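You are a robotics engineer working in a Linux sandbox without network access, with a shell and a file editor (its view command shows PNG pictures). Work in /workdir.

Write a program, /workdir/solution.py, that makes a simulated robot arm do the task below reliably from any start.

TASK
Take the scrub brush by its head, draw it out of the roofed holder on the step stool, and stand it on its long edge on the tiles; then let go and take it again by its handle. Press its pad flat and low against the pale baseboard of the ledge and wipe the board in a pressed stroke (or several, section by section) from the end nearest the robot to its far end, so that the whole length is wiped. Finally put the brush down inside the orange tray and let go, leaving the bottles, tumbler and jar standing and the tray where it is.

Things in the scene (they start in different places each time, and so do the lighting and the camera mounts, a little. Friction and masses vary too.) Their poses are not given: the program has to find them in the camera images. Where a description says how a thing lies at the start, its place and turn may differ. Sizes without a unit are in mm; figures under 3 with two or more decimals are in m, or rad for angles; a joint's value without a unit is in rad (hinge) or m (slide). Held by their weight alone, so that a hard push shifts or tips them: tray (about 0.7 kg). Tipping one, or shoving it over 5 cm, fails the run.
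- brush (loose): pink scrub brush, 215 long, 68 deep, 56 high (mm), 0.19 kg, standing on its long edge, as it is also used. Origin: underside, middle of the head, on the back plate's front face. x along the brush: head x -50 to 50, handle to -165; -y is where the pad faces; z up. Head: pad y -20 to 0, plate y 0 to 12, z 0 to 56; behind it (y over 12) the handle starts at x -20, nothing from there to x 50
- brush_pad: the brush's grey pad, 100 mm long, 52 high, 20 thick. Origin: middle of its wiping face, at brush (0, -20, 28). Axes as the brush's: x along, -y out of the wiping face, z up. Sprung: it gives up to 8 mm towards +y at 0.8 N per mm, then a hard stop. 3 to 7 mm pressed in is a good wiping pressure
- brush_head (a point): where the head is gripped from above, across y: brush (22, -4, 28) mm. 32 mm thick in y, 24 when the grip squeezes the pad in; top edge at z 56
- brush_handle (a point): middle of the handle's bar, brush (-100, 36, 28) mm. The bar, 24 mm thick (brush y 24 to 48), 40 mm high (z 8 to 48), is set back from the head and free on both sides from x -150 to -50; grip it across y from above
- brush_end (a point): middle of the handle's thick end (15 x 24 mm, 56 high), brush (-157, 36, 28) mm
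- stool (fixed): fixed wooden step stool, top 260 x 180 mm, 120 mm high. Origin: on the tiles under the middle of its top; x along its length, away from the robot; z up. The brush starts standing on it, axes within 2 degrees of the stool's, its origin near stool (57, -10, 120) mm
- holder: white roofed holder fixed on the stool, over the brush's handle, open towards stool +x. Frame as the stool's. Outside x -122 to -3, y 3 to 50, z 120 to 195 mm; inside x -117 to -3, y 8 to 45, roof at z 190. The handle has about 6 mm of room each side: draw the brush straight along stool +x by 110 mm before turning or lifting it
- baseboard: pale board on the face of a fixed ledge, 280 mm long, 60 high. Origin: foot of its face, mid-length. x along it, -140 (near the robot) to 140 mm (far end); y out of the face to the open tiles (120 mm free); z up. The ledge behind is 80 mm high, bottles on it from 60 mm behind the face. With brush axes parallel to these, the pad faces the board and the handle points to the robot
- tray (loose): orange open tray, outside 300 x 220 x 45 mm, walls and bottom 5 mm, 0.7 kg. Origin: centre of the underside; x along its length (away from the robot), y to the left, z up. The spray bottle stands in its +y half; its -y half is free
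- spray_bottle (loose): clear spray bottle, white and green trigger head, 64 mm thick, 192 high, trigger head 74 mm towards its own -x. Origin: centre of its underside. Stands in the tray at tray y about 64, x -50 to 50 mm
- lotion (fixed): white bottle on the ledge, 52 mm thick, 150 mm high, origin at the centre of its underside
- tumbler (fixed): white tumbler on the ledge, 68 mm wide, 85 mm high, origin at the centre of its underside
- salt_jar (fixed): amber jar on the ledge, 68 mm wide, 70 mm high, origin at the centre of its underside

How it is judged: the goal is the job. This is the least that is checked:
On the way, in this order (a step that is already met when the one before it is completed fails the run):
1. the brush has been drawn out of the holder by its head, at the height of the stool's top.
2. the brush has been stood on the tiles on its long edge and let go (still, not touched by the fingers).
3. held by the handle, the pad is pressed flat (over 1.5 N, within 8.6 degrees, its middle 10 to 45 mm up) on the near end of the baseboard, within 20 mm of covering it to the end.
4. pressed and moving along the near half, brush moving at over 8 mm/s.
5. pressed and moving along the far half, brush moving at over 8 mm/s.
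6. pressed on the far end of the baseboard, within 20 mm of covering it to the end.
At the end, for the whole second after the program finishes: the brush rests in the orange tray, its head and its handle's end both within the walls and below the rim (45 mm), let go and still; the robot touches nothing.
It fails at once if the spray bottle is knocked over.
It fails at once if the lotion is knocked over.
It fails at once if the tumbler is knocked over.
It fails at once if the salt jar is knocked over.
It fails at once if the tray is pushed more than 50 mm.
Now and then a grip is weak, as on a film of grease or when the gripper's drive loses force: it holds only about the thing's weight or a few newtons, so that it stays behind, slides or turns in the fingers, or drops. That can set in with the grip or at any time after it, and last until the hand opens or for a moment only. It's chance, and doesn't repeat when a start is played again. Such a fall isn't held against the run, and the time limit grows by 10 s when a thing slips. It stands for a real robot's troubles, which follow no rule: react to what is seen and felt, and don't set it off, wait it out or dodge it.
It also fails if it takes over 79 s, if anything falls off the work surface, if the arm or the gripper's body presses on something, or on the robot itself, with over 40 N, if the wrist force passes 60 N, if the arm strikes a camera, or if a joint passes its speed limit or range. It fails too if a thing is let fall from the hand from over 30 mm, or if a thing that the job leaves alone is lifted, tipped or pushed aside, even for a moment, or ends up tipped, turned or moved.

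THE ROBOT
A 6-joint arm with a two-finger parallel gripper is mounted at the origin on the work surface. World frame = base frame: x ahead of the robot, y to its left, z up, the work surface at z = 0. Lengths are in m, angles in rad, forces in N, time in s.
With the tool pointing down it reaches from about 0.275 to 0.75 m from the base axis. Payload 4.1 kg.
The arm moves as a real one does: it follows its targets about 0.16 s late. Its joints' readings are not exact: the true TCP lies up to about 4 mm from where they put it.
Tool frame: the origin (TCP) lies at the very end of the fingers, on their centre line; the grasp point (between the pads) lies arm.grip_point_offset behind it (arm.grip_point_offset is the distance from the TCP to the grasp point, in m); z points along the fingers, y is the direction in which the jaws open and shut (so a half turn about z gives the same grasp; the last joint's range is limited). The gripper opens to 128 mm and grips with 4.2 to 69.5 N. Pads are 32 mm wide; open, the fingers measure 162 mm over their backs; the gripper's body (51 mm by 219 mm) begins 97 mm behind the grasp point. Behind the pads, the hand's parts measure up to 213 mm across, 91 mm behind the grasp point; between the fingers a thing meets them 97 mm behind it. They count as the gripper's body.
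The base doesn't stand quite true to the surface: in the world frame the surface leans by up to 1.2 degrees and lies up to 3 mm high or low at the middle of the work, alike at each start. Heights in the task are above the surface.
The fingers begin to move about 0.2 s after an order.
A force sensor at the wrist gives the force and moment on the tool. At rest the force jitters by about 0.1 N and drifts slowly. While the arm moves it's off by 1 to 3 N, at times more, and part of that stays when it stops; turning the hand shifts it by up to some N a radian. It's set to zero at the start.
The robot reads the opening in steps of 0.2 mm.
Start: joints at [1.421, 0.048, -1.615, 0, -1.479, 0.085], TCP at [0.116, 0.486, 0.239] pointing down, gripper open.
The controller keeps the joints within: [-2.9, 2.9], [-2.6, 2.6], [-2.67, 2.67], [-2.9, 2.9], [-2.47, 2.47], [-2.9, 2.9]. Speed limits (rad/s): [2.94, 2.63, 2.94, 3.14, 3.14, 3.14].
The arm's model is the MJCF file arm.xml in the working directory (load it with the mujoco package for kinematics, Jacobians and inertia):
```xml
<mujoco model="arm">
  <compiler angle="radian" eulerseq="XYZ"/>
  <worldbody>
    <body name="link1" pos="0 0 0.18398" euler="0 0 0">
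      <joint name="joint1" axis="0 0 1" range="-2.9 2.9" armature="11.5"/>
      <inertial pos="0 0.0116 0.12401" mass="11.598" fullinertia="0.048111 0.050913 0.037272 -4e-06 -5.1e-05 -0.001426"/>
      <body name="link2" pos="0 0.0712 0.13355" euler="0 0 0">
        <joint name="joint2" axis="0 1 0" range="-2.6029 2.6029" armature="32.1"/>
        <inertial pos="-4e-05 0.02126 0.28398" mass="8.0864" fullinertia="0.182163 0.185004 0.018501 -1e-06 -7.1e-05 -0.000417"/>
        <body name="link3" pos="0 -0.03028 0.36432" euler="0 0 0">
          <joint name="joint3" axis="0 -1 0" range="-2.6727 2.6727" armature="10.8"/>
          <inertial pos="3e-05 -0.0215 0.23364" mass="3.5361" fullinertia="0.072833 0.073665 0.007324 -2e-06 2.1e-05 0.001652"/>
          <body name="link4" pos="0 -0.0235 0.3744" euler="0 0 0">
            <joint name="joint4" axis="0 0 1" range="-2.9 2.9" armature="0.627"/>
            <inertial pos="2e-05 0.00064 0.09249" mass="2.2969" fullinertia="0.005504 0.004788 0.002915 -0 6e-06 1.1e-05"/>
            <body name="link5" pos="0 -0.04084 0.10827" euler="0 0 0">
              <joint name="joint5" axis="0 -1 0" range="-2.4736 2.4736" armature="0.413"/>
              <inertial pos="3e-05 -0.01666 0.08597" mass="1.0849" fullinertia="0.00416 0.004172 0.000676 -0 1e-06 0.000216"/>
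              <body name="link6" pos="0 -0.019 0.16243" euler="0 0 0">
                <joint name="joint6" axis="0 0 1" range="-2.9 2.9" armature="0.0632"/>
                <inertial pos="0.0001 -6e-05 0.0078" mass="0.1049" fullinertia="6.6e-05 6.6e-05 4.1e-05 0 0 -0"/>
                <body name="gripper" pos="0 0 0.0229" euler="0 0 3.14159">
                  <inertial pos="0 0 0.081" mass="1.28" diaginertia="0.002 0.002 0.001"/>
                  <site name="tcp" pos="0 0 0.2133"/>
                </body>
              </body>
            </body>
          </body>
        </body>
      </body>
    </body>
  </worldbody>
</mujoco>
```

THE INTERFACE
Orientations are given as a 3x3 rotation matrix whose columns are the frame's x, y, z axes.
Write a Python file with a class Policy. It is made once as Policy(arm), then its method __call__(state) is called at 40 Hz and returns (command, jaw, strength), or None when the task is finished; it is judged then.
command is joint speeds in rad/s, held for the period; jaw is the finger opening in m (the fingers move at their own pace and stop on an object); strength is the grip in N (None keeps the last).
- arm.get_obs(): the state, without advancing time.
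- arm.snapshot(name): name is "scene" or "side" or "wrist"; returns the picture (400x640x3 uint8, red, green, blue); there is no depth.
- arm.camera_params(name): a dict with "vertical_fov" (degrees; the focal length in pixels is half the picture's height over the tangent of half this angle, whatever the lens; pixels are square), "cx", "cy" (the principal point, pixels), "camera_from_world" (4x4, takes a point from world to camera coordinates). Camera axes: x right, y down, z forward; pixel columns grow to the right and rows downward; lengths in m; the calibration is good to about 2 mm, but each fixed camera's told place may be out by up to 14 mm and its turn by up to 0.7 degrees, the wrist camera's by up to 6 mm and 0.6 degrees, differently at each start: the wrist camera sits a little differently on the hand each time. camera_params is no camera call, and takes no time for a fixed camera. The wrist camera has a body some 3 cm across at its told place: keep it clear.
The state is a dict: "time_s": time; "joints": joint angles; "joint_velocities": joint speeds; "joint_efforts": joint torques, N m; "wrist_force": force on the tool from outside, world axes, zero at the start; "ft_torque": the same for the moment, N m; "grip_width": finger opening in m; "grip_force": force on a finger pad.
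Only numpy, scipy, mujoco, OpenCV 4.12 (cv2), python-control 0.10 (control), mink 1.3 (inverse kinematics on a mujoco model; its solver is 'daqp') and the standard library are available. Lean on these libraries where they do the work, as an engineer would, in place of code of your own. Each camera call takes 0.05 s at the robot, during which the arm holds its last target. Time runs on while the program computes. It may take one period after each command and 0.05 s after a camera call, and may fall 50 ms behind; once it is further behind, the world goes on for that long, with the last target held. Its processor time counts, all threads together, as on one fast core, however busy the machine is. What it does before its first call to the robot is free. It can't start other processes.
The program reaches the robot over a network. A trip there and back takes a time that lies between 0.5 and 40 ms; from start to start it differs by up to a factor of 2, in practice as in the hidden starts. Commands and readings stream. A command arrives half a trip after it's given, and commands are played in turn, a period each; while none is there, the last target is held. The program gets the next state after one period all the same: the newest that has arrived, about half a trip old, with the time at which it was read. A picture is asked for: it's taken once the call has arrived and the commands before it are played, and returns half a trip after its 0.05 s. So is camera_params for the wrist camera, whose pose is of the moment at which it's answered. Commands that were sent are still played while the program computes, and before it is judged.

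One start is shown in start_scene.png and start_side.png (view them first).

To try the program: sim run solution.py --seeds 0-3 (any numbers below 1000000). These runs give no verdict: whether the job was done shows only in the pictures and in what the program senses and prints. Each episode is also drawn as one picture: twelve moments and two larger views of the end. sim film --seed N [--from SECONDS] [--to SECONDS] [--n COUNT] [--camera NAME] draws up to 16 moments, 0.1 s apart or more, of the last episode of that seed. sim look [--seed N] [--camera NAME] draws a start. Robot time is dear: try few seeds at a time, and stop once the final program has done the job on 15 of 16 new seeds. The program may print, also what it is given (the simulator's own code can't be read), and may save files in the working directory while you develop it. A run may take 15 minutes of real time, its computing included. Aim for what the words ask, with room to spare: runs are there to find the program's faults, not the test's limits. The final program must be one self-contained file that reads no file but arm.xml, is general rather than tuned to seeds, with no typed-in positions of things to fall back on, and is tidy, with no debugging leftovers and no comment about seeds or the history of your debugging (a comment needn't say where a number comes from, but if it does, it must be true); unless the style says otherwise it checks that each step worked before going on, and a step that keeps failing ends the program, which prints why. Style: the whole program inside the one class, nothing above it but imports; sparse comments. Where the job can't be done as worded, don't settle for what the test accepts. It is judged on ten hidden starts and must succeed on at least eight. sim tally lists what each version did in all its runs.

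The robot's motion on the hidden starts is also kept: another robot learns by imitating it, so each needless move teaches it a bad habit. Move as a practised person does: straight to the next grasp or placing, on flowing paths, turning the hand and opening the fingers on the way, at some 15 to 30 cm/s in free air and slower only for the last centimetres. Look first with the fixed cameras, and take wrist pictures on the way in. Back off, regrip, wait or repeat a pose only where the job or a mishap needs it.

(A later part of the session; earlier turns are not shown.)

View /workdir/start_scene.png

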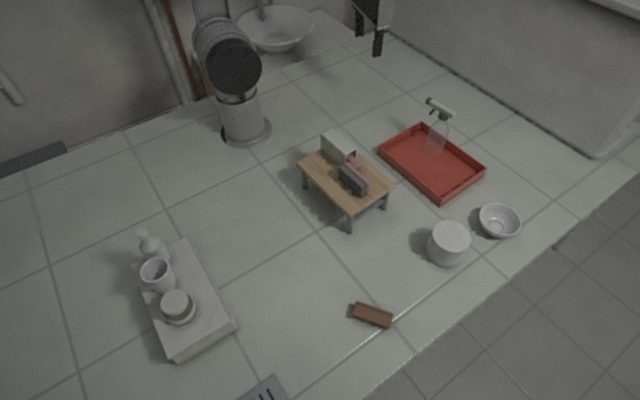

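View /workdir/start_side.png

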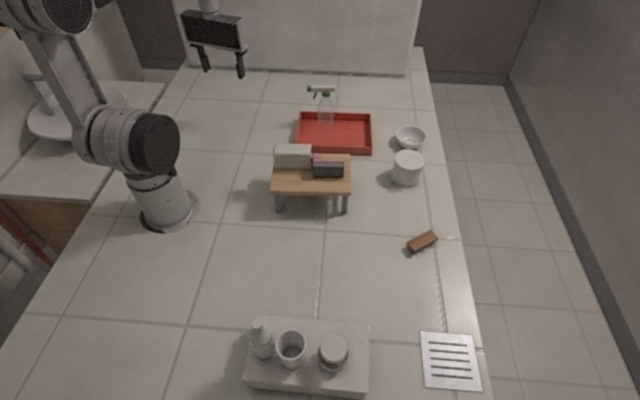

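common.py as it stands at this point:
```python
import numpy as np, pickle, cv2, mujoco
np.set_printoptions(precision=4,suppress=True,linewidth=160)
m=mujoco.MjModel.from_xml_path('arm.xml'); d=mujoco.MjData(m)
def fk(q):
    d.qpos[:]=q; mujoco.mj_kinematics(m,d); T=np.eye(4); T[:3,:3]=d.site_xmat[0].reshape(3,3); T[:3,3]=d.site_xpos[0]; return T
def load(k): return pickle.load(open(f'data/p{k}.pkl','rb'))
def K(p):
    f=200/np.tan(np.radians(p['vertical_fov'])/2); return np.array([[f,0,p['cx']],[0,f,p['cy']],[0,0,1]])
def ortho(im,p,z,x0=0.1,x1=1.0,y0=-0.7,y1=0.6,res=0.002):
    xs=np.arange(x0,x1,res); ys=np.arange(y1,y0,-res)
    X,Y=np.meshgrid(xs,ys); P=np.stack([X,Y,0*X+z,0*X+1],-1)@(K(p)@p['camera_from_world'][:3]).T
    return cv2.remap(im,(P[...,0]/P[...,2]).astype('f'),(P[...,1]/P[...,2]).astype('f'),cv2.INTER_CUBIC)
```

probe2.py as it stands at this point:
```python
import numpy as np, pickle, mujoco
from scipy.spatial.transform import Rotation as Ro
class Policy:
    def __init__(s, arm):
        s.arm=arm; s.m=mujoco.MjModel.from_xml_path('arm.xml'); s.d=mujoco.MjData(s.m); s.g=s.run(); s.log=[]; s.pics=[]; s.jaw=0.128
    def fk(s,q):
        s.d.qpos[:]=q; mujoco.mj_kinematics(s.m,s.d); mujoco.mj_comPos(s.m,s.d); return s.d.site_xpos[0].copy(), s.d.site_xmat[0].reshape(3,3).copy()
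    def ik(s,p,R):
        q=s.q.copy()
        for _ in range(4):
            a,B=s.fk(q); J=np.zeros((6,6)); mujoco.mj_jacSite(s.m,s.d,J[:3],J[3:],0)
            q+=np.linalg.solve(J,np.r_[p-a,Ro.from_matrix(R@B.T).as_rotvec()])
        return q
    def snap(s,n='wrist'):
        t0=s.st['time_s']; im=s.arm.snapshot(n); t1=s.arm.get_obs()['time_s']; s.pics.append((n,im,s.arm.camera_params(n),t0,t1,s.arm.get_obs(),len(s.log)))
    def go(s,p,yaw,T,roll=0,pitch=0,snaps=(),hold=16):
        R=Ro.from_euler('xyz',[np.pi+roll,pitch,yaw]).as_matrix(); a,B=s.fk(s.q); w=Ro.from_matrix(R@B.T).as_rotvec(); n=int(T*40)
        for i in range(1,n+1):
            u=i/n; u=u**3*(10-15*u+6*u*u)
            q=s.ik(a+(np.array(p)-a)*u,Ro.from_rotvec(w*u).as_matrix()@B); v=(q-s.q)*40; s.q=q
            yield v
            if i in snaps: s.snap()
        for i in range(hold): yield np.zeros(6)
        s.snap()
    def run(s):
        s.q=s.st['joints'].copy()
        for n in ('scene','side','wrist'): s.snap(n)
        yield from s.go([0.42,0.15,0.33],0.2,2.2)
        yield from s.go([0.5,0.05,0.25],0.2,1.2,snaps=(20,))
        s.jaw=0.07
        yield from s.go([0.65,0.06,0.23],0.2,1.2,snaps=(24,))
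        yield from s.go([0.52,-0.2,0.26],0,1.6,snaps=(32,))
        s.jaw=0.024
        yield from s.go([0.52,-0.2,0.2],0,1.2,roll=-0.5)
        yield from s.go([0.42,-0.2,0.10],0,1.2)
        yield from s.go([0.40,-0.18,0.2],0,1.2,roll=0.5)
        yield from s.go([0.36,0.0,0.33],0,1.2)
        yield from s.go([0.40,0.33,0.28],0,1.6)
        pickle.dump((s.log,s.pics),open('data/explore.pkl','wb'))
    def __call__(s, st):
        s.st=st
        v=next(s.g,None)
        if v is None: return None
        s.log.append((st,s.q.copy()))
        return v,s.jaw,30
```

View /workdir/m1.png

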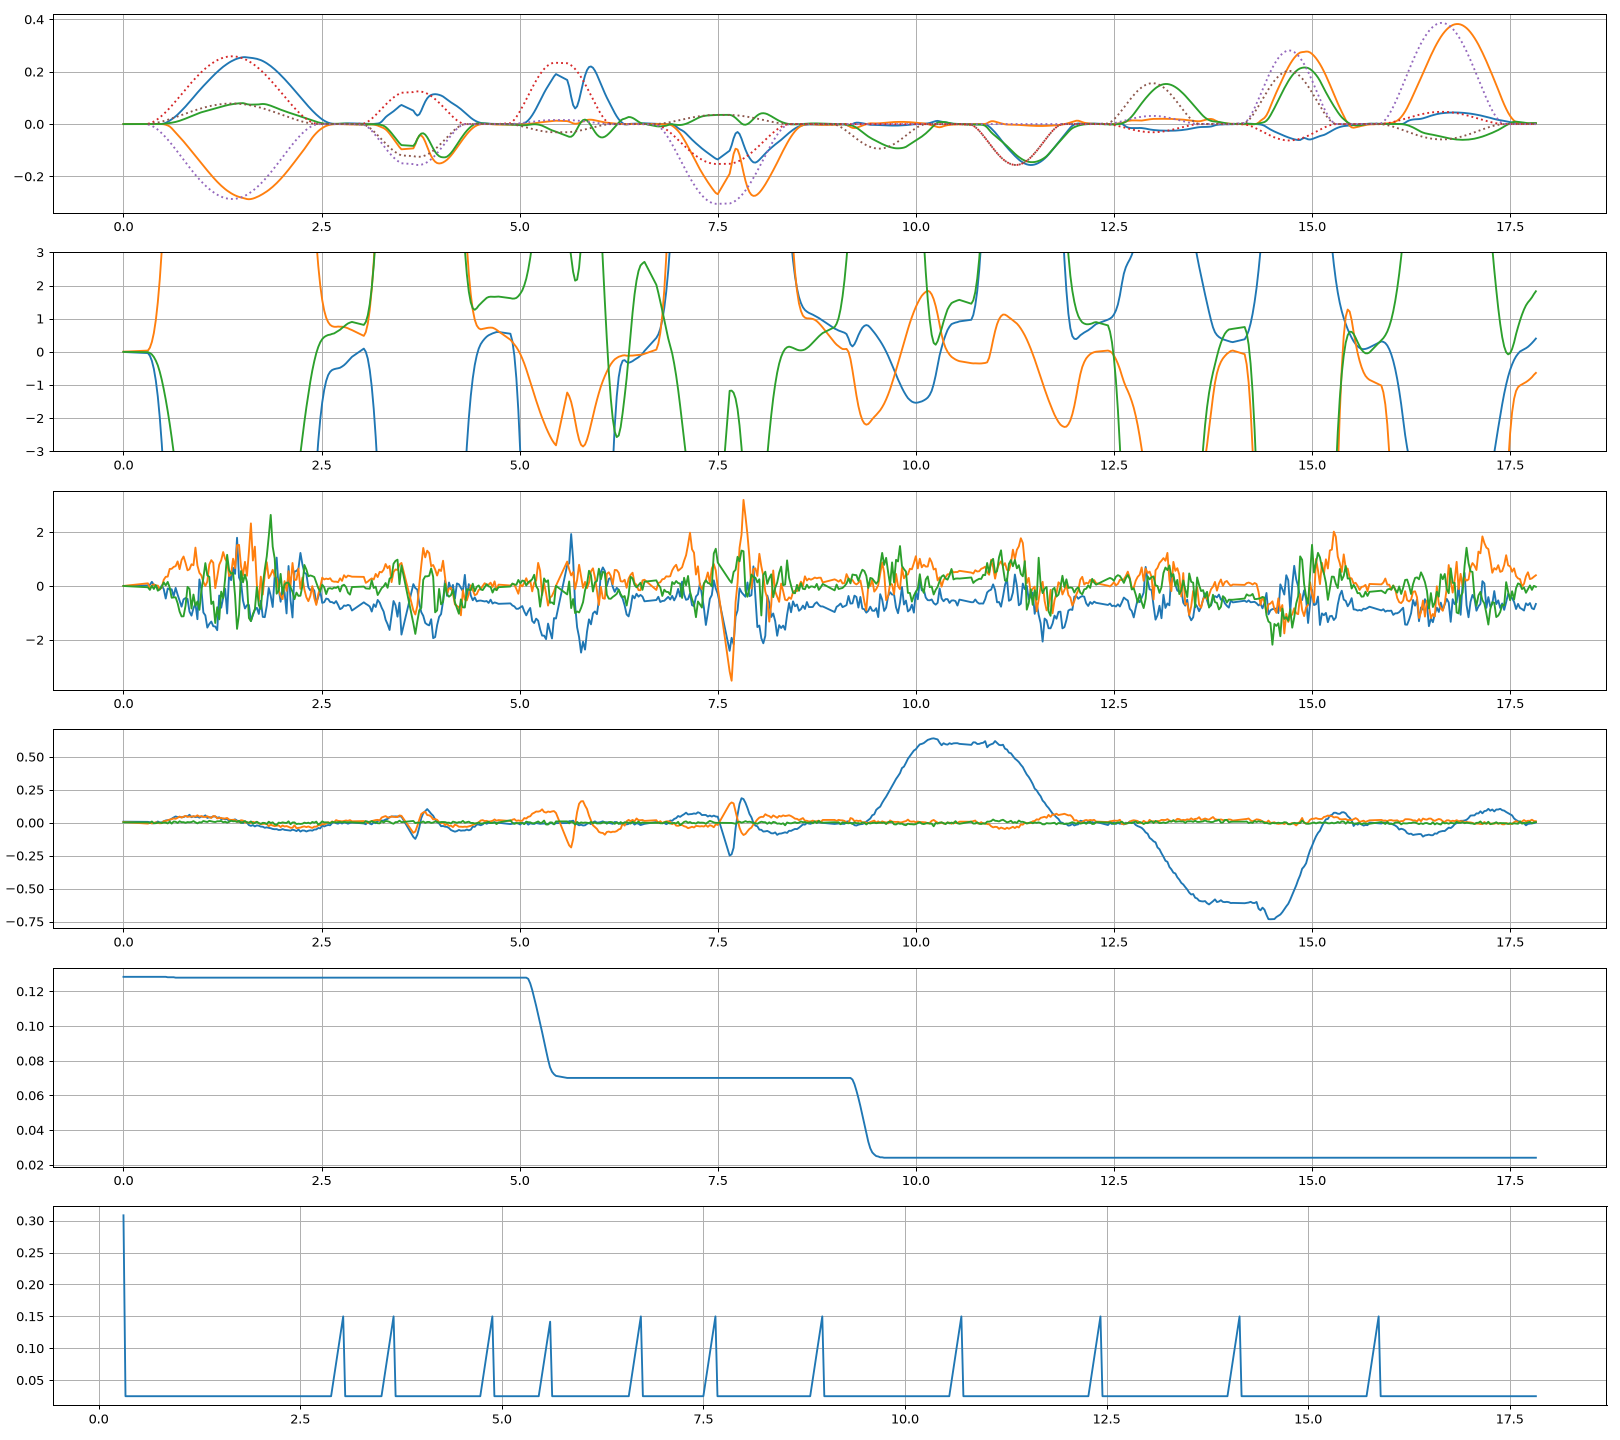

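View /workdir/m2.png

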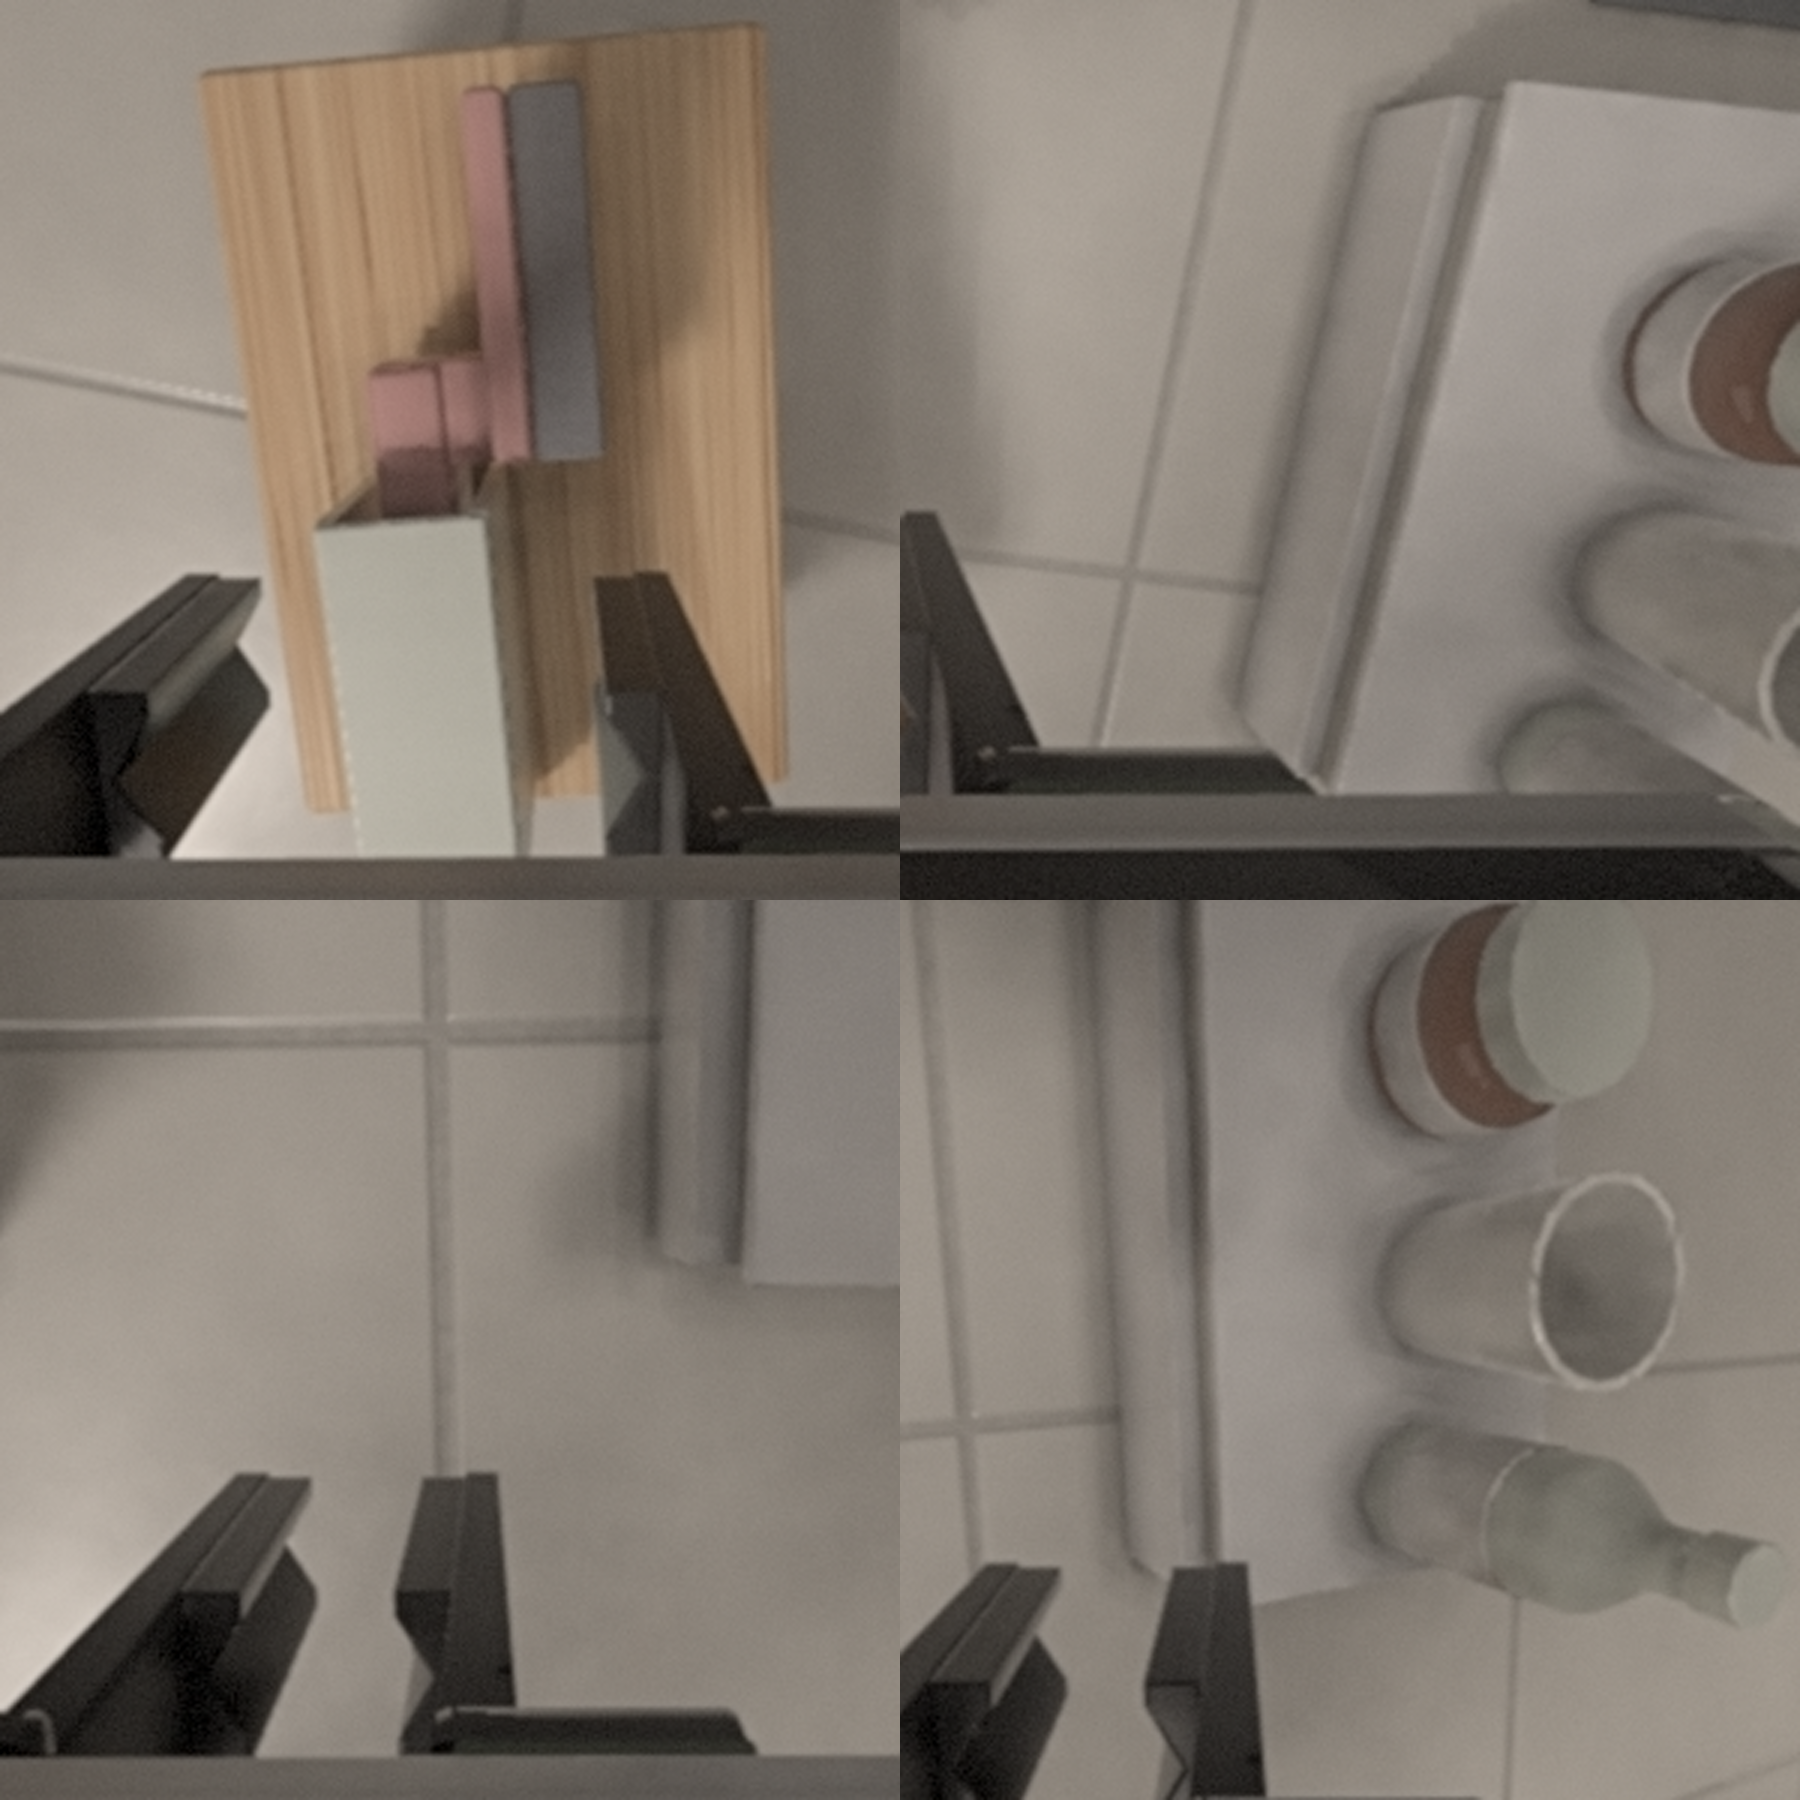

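```bash
cd /workdir; cat > t1.py <<'E'
from common import *
import matplotlib; matplotlib.use('Agg'); import matplotlib.pyplot as P
f,a=P.subplots(2,1,figsize=(16,12))
for k in range(16):
    D=load(k); g=cv2.GaussianBlur(D['wrist'][0].astype('f').mean(2),(0,0),sigmaX=4,sigmaY=.6)
    gy=-np.gradient(g,axis=0); r0=300+np.argmax(gy[300:370,200:350].mean(1)*(g[305:375,200:350].mean(1)<45))
    w=gy[r0-8:r0+9]; i=np.clip(w.argmax(0),1,15); c=np.arange(640); y=i+r0-8+.5*(w[i-1,c]-w[i+1,c])/(w[i-1,c]-2*w[i,c]+w[i+1,c])
    a[0].plot(y); print(k,np.polyfit((c[10:600]-320)/316,y[10:600],2),D['wrist'][1]['cx'],D['scene'][1]['vertical_fov'],D['side'][1]['cx'])
a[1].imshow(np.vstack([np.hstack([load(k*4+j)['wrist'][0][200:345] for j in range(2)]) for k in range(4)]))
P.tight_layout();P.savefig('m1.png',dpi=100)
R=[]
for n in ('scene','side'):
    D=load(5); o=ortho(*D[n],0,-.4,1.2,-0.9,1.2,.002); o=cv2.createCLAHE(4,(8,8)).apply(o[...,1]); R.append(o)
cv2.imwrite('m2.png',np.hstack(R))
E
python t1.py
```

View /workdir/m1.png

View /workdir/m2.png

```text
0 [ -0.13    -2.8251 338.806 ] 316.9467116456028 55.975238379049756 321.8162445747627
1 [ -0.0991  -1.4975 333.1559] 316.9467116456028 55.975238379049756 321.8162445747627
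2 [ -0.1859   2.2389 336.3623] 316.9467116456028 55.975238379049756 321.8162445747627
3 [  0.056   -0.9462 328.198 ] 316.9467116456028 55.975238379049756 321.8162445747627
4 [ -0.1052   1.2575 302.8351] 316.9467116456028 55.975238379049756 321.8162445747627
5 [  0.0965  -1.9908 307.3999] 316.9467116456028 55.975238379049756 321.8162445747627
6 [ -0.0059  -1.4976 335.0433] 316.9467116456028 55.975238379049756 321.8162445747627
7 [ -0.1626   2.2581 331.3467] 316.9467116456028 55.975238379049756 321.8162445747627
8 [ -0.0322  -1.3285 326.1425] 316.9467116456028 55.975238379049756 321.8162445747627
9 [ -0.0842  -0.0203 329.092 ] 316.9467116456028 55.975238379049756 321.8162445747627
10 [  0.0505  -1.9144 327.3953] 316.9467116456028 55.975238379049756 321.8162445747627
11 [ -0.0656   1.8408 333.5826] 316.9467116456028 55.975238379049756 321.8162445747627
12 [  0.071   -0.2064 326.0929] 316.9467116456028 55.975238379049756 321.8162445747627
13 [ -0.3114   1.2721 332.4465] 316.9467116456028 55.975238379049756 321.8162445747627
14 [  0.1824  -0.7958 335.2811] 316.9467116456028 55.975238379049756 321.8162445747627
15 [ -0.2767  -0.5497 327.7825] 316.9467116456028 55.975238379049756 321.8162445747627
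```

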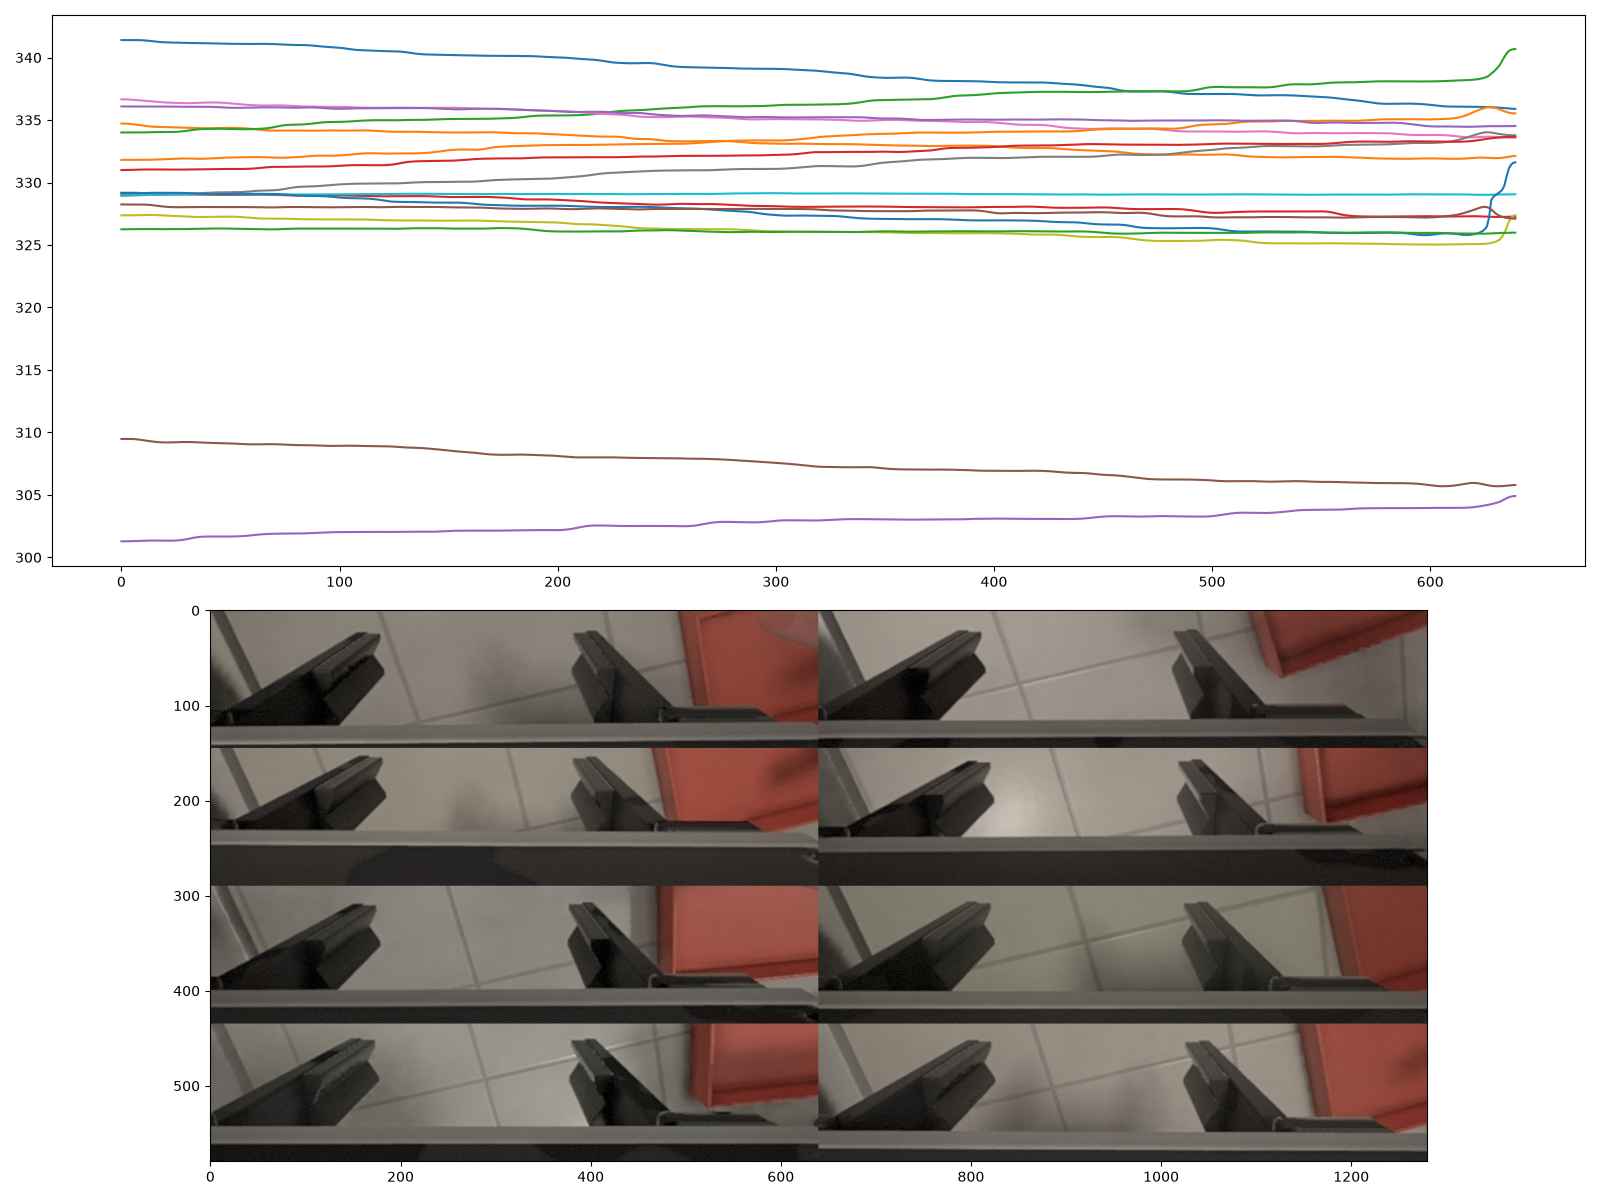

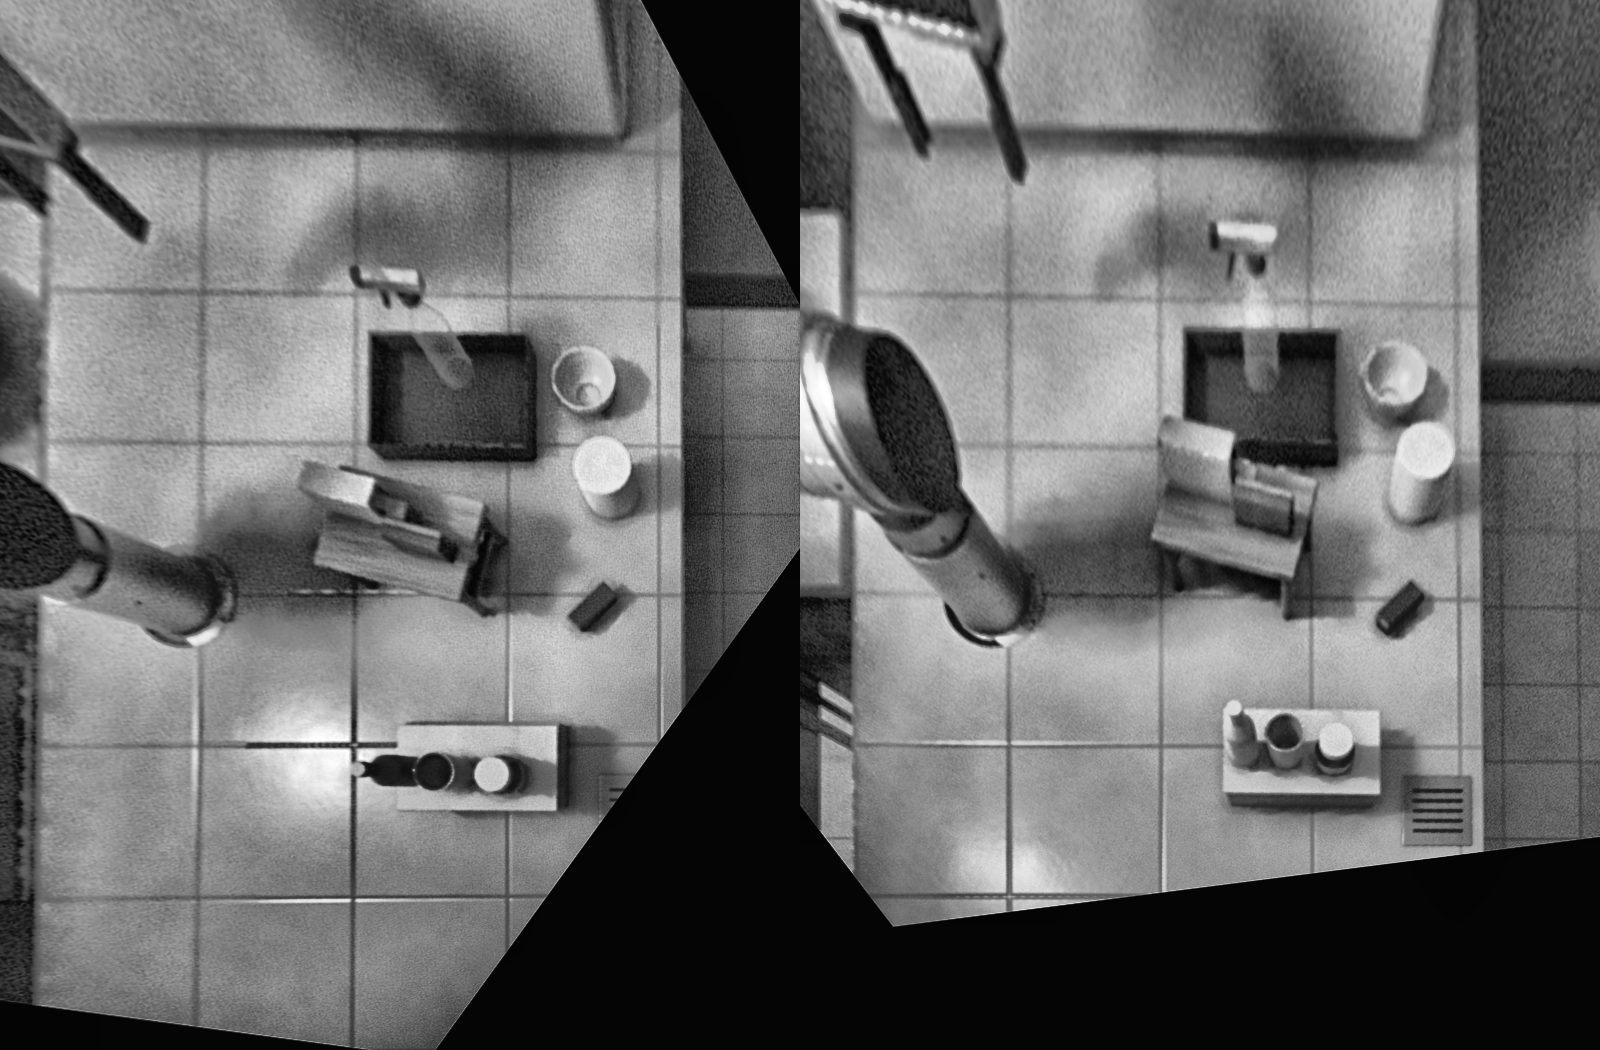

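```bash
cd /workdir; cat > t2.py <<'E'
from common import *
import matplotlib; matplotlib.use('Agg'); import matplotlib.pyplot as P
log,pics=pickle.load(open('data/explore.pkl','rb'))
W=[p for p in pics if p[0]=='wrist'][1:]
def feat(im):
    f=im.astype('f'); f=f/np.median(f[:300:4,::4].reshape(-1,3),0); s=f.sum(2)+.1
    return np.dstack([np.log(s/3),(f[...,0]-f[...,1])/s,(f[...,1]-f[...,2])/s])
F=feat(W[3][1])
for n,(x,y) in dict(wood=(240,100),wood2=(350,200),pink=(294,90),pinkside=(266,190),pad=(315,120),holder=(270,250),red=(30,170),tile=(150,100),finger=(350,250),ledge=(610,220)).items(): print(n,F[y-2:y+3,x-2:x+3].mean((0,1)))
f,a=P.subplots(2,2,figsize=(18,16))
for j,n in enumerate(('scene','side')):
    X=np.vstack([feat(ortho(*load(k)[n],.1,.3,.8,-.2,.5,.004)*0+ortho(*load(k)[n],.1,.3,.8,-.2,.5,.004)).reshape(-1,3) for k in range(0)]+[feat(cv2.GaussianBlur(load(k)[n][0],(0,0),.8))[100:260,240:460].reshape(-1,3) for k in range(16)])
    C=np.vstack([load(k)[n][0][100:260,240:460].reshape(-1,3) for k in range(16)])/255
    i=np.random.permutation(len(X))[:150000]
    a[0,j].scatter(X[i,1],X[i,2],c=np.clip(C[i]*1.3,0,1),s=1); a[1,j].scatter(X[i,1],X[i,0],c=np.clip(C[i]*1.3,0,1),s=1); a[0,j].grid(); a[1,j].grid()
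P.tight_layout();P.savefig('m1.png',dpi=80)
R=[]
for k in (5,6,8):
    R.append(np.vstack([cv2.normalize(ortho(W[k][1],W[k][2],z,.42,.82,-.48,-.22,.0007),None,-150,400,cv2.NORM_MINMAX) for z in (0.08,0.06,0)]))
cv2.imwrite('m2.png',np.hstack(R)[...,::-1])
E
python t2.py
```

View /workdir/m1.png

View /workdir/m2.png

```text
wood [0.1742 0.0201 0.0406]
wood2 [-0.0159  0.0235  0.0435]
pink [ 0.0556  0.0487 -0.0114]
pinkside [-0.5012  0.0505 -0.0054]
pad [-0.4562 -0.0125 -0.0161]
holder [ 0.331  -0.0331 -0.0088]
red [-0.0941  0.1857  0.0157]
tile [ 0.2215 -0.0233 -0.0112]
finger [-0.9049  0.0144  0.0302]
ledge [ 0.1321 -0.0259 -0.0193]
```

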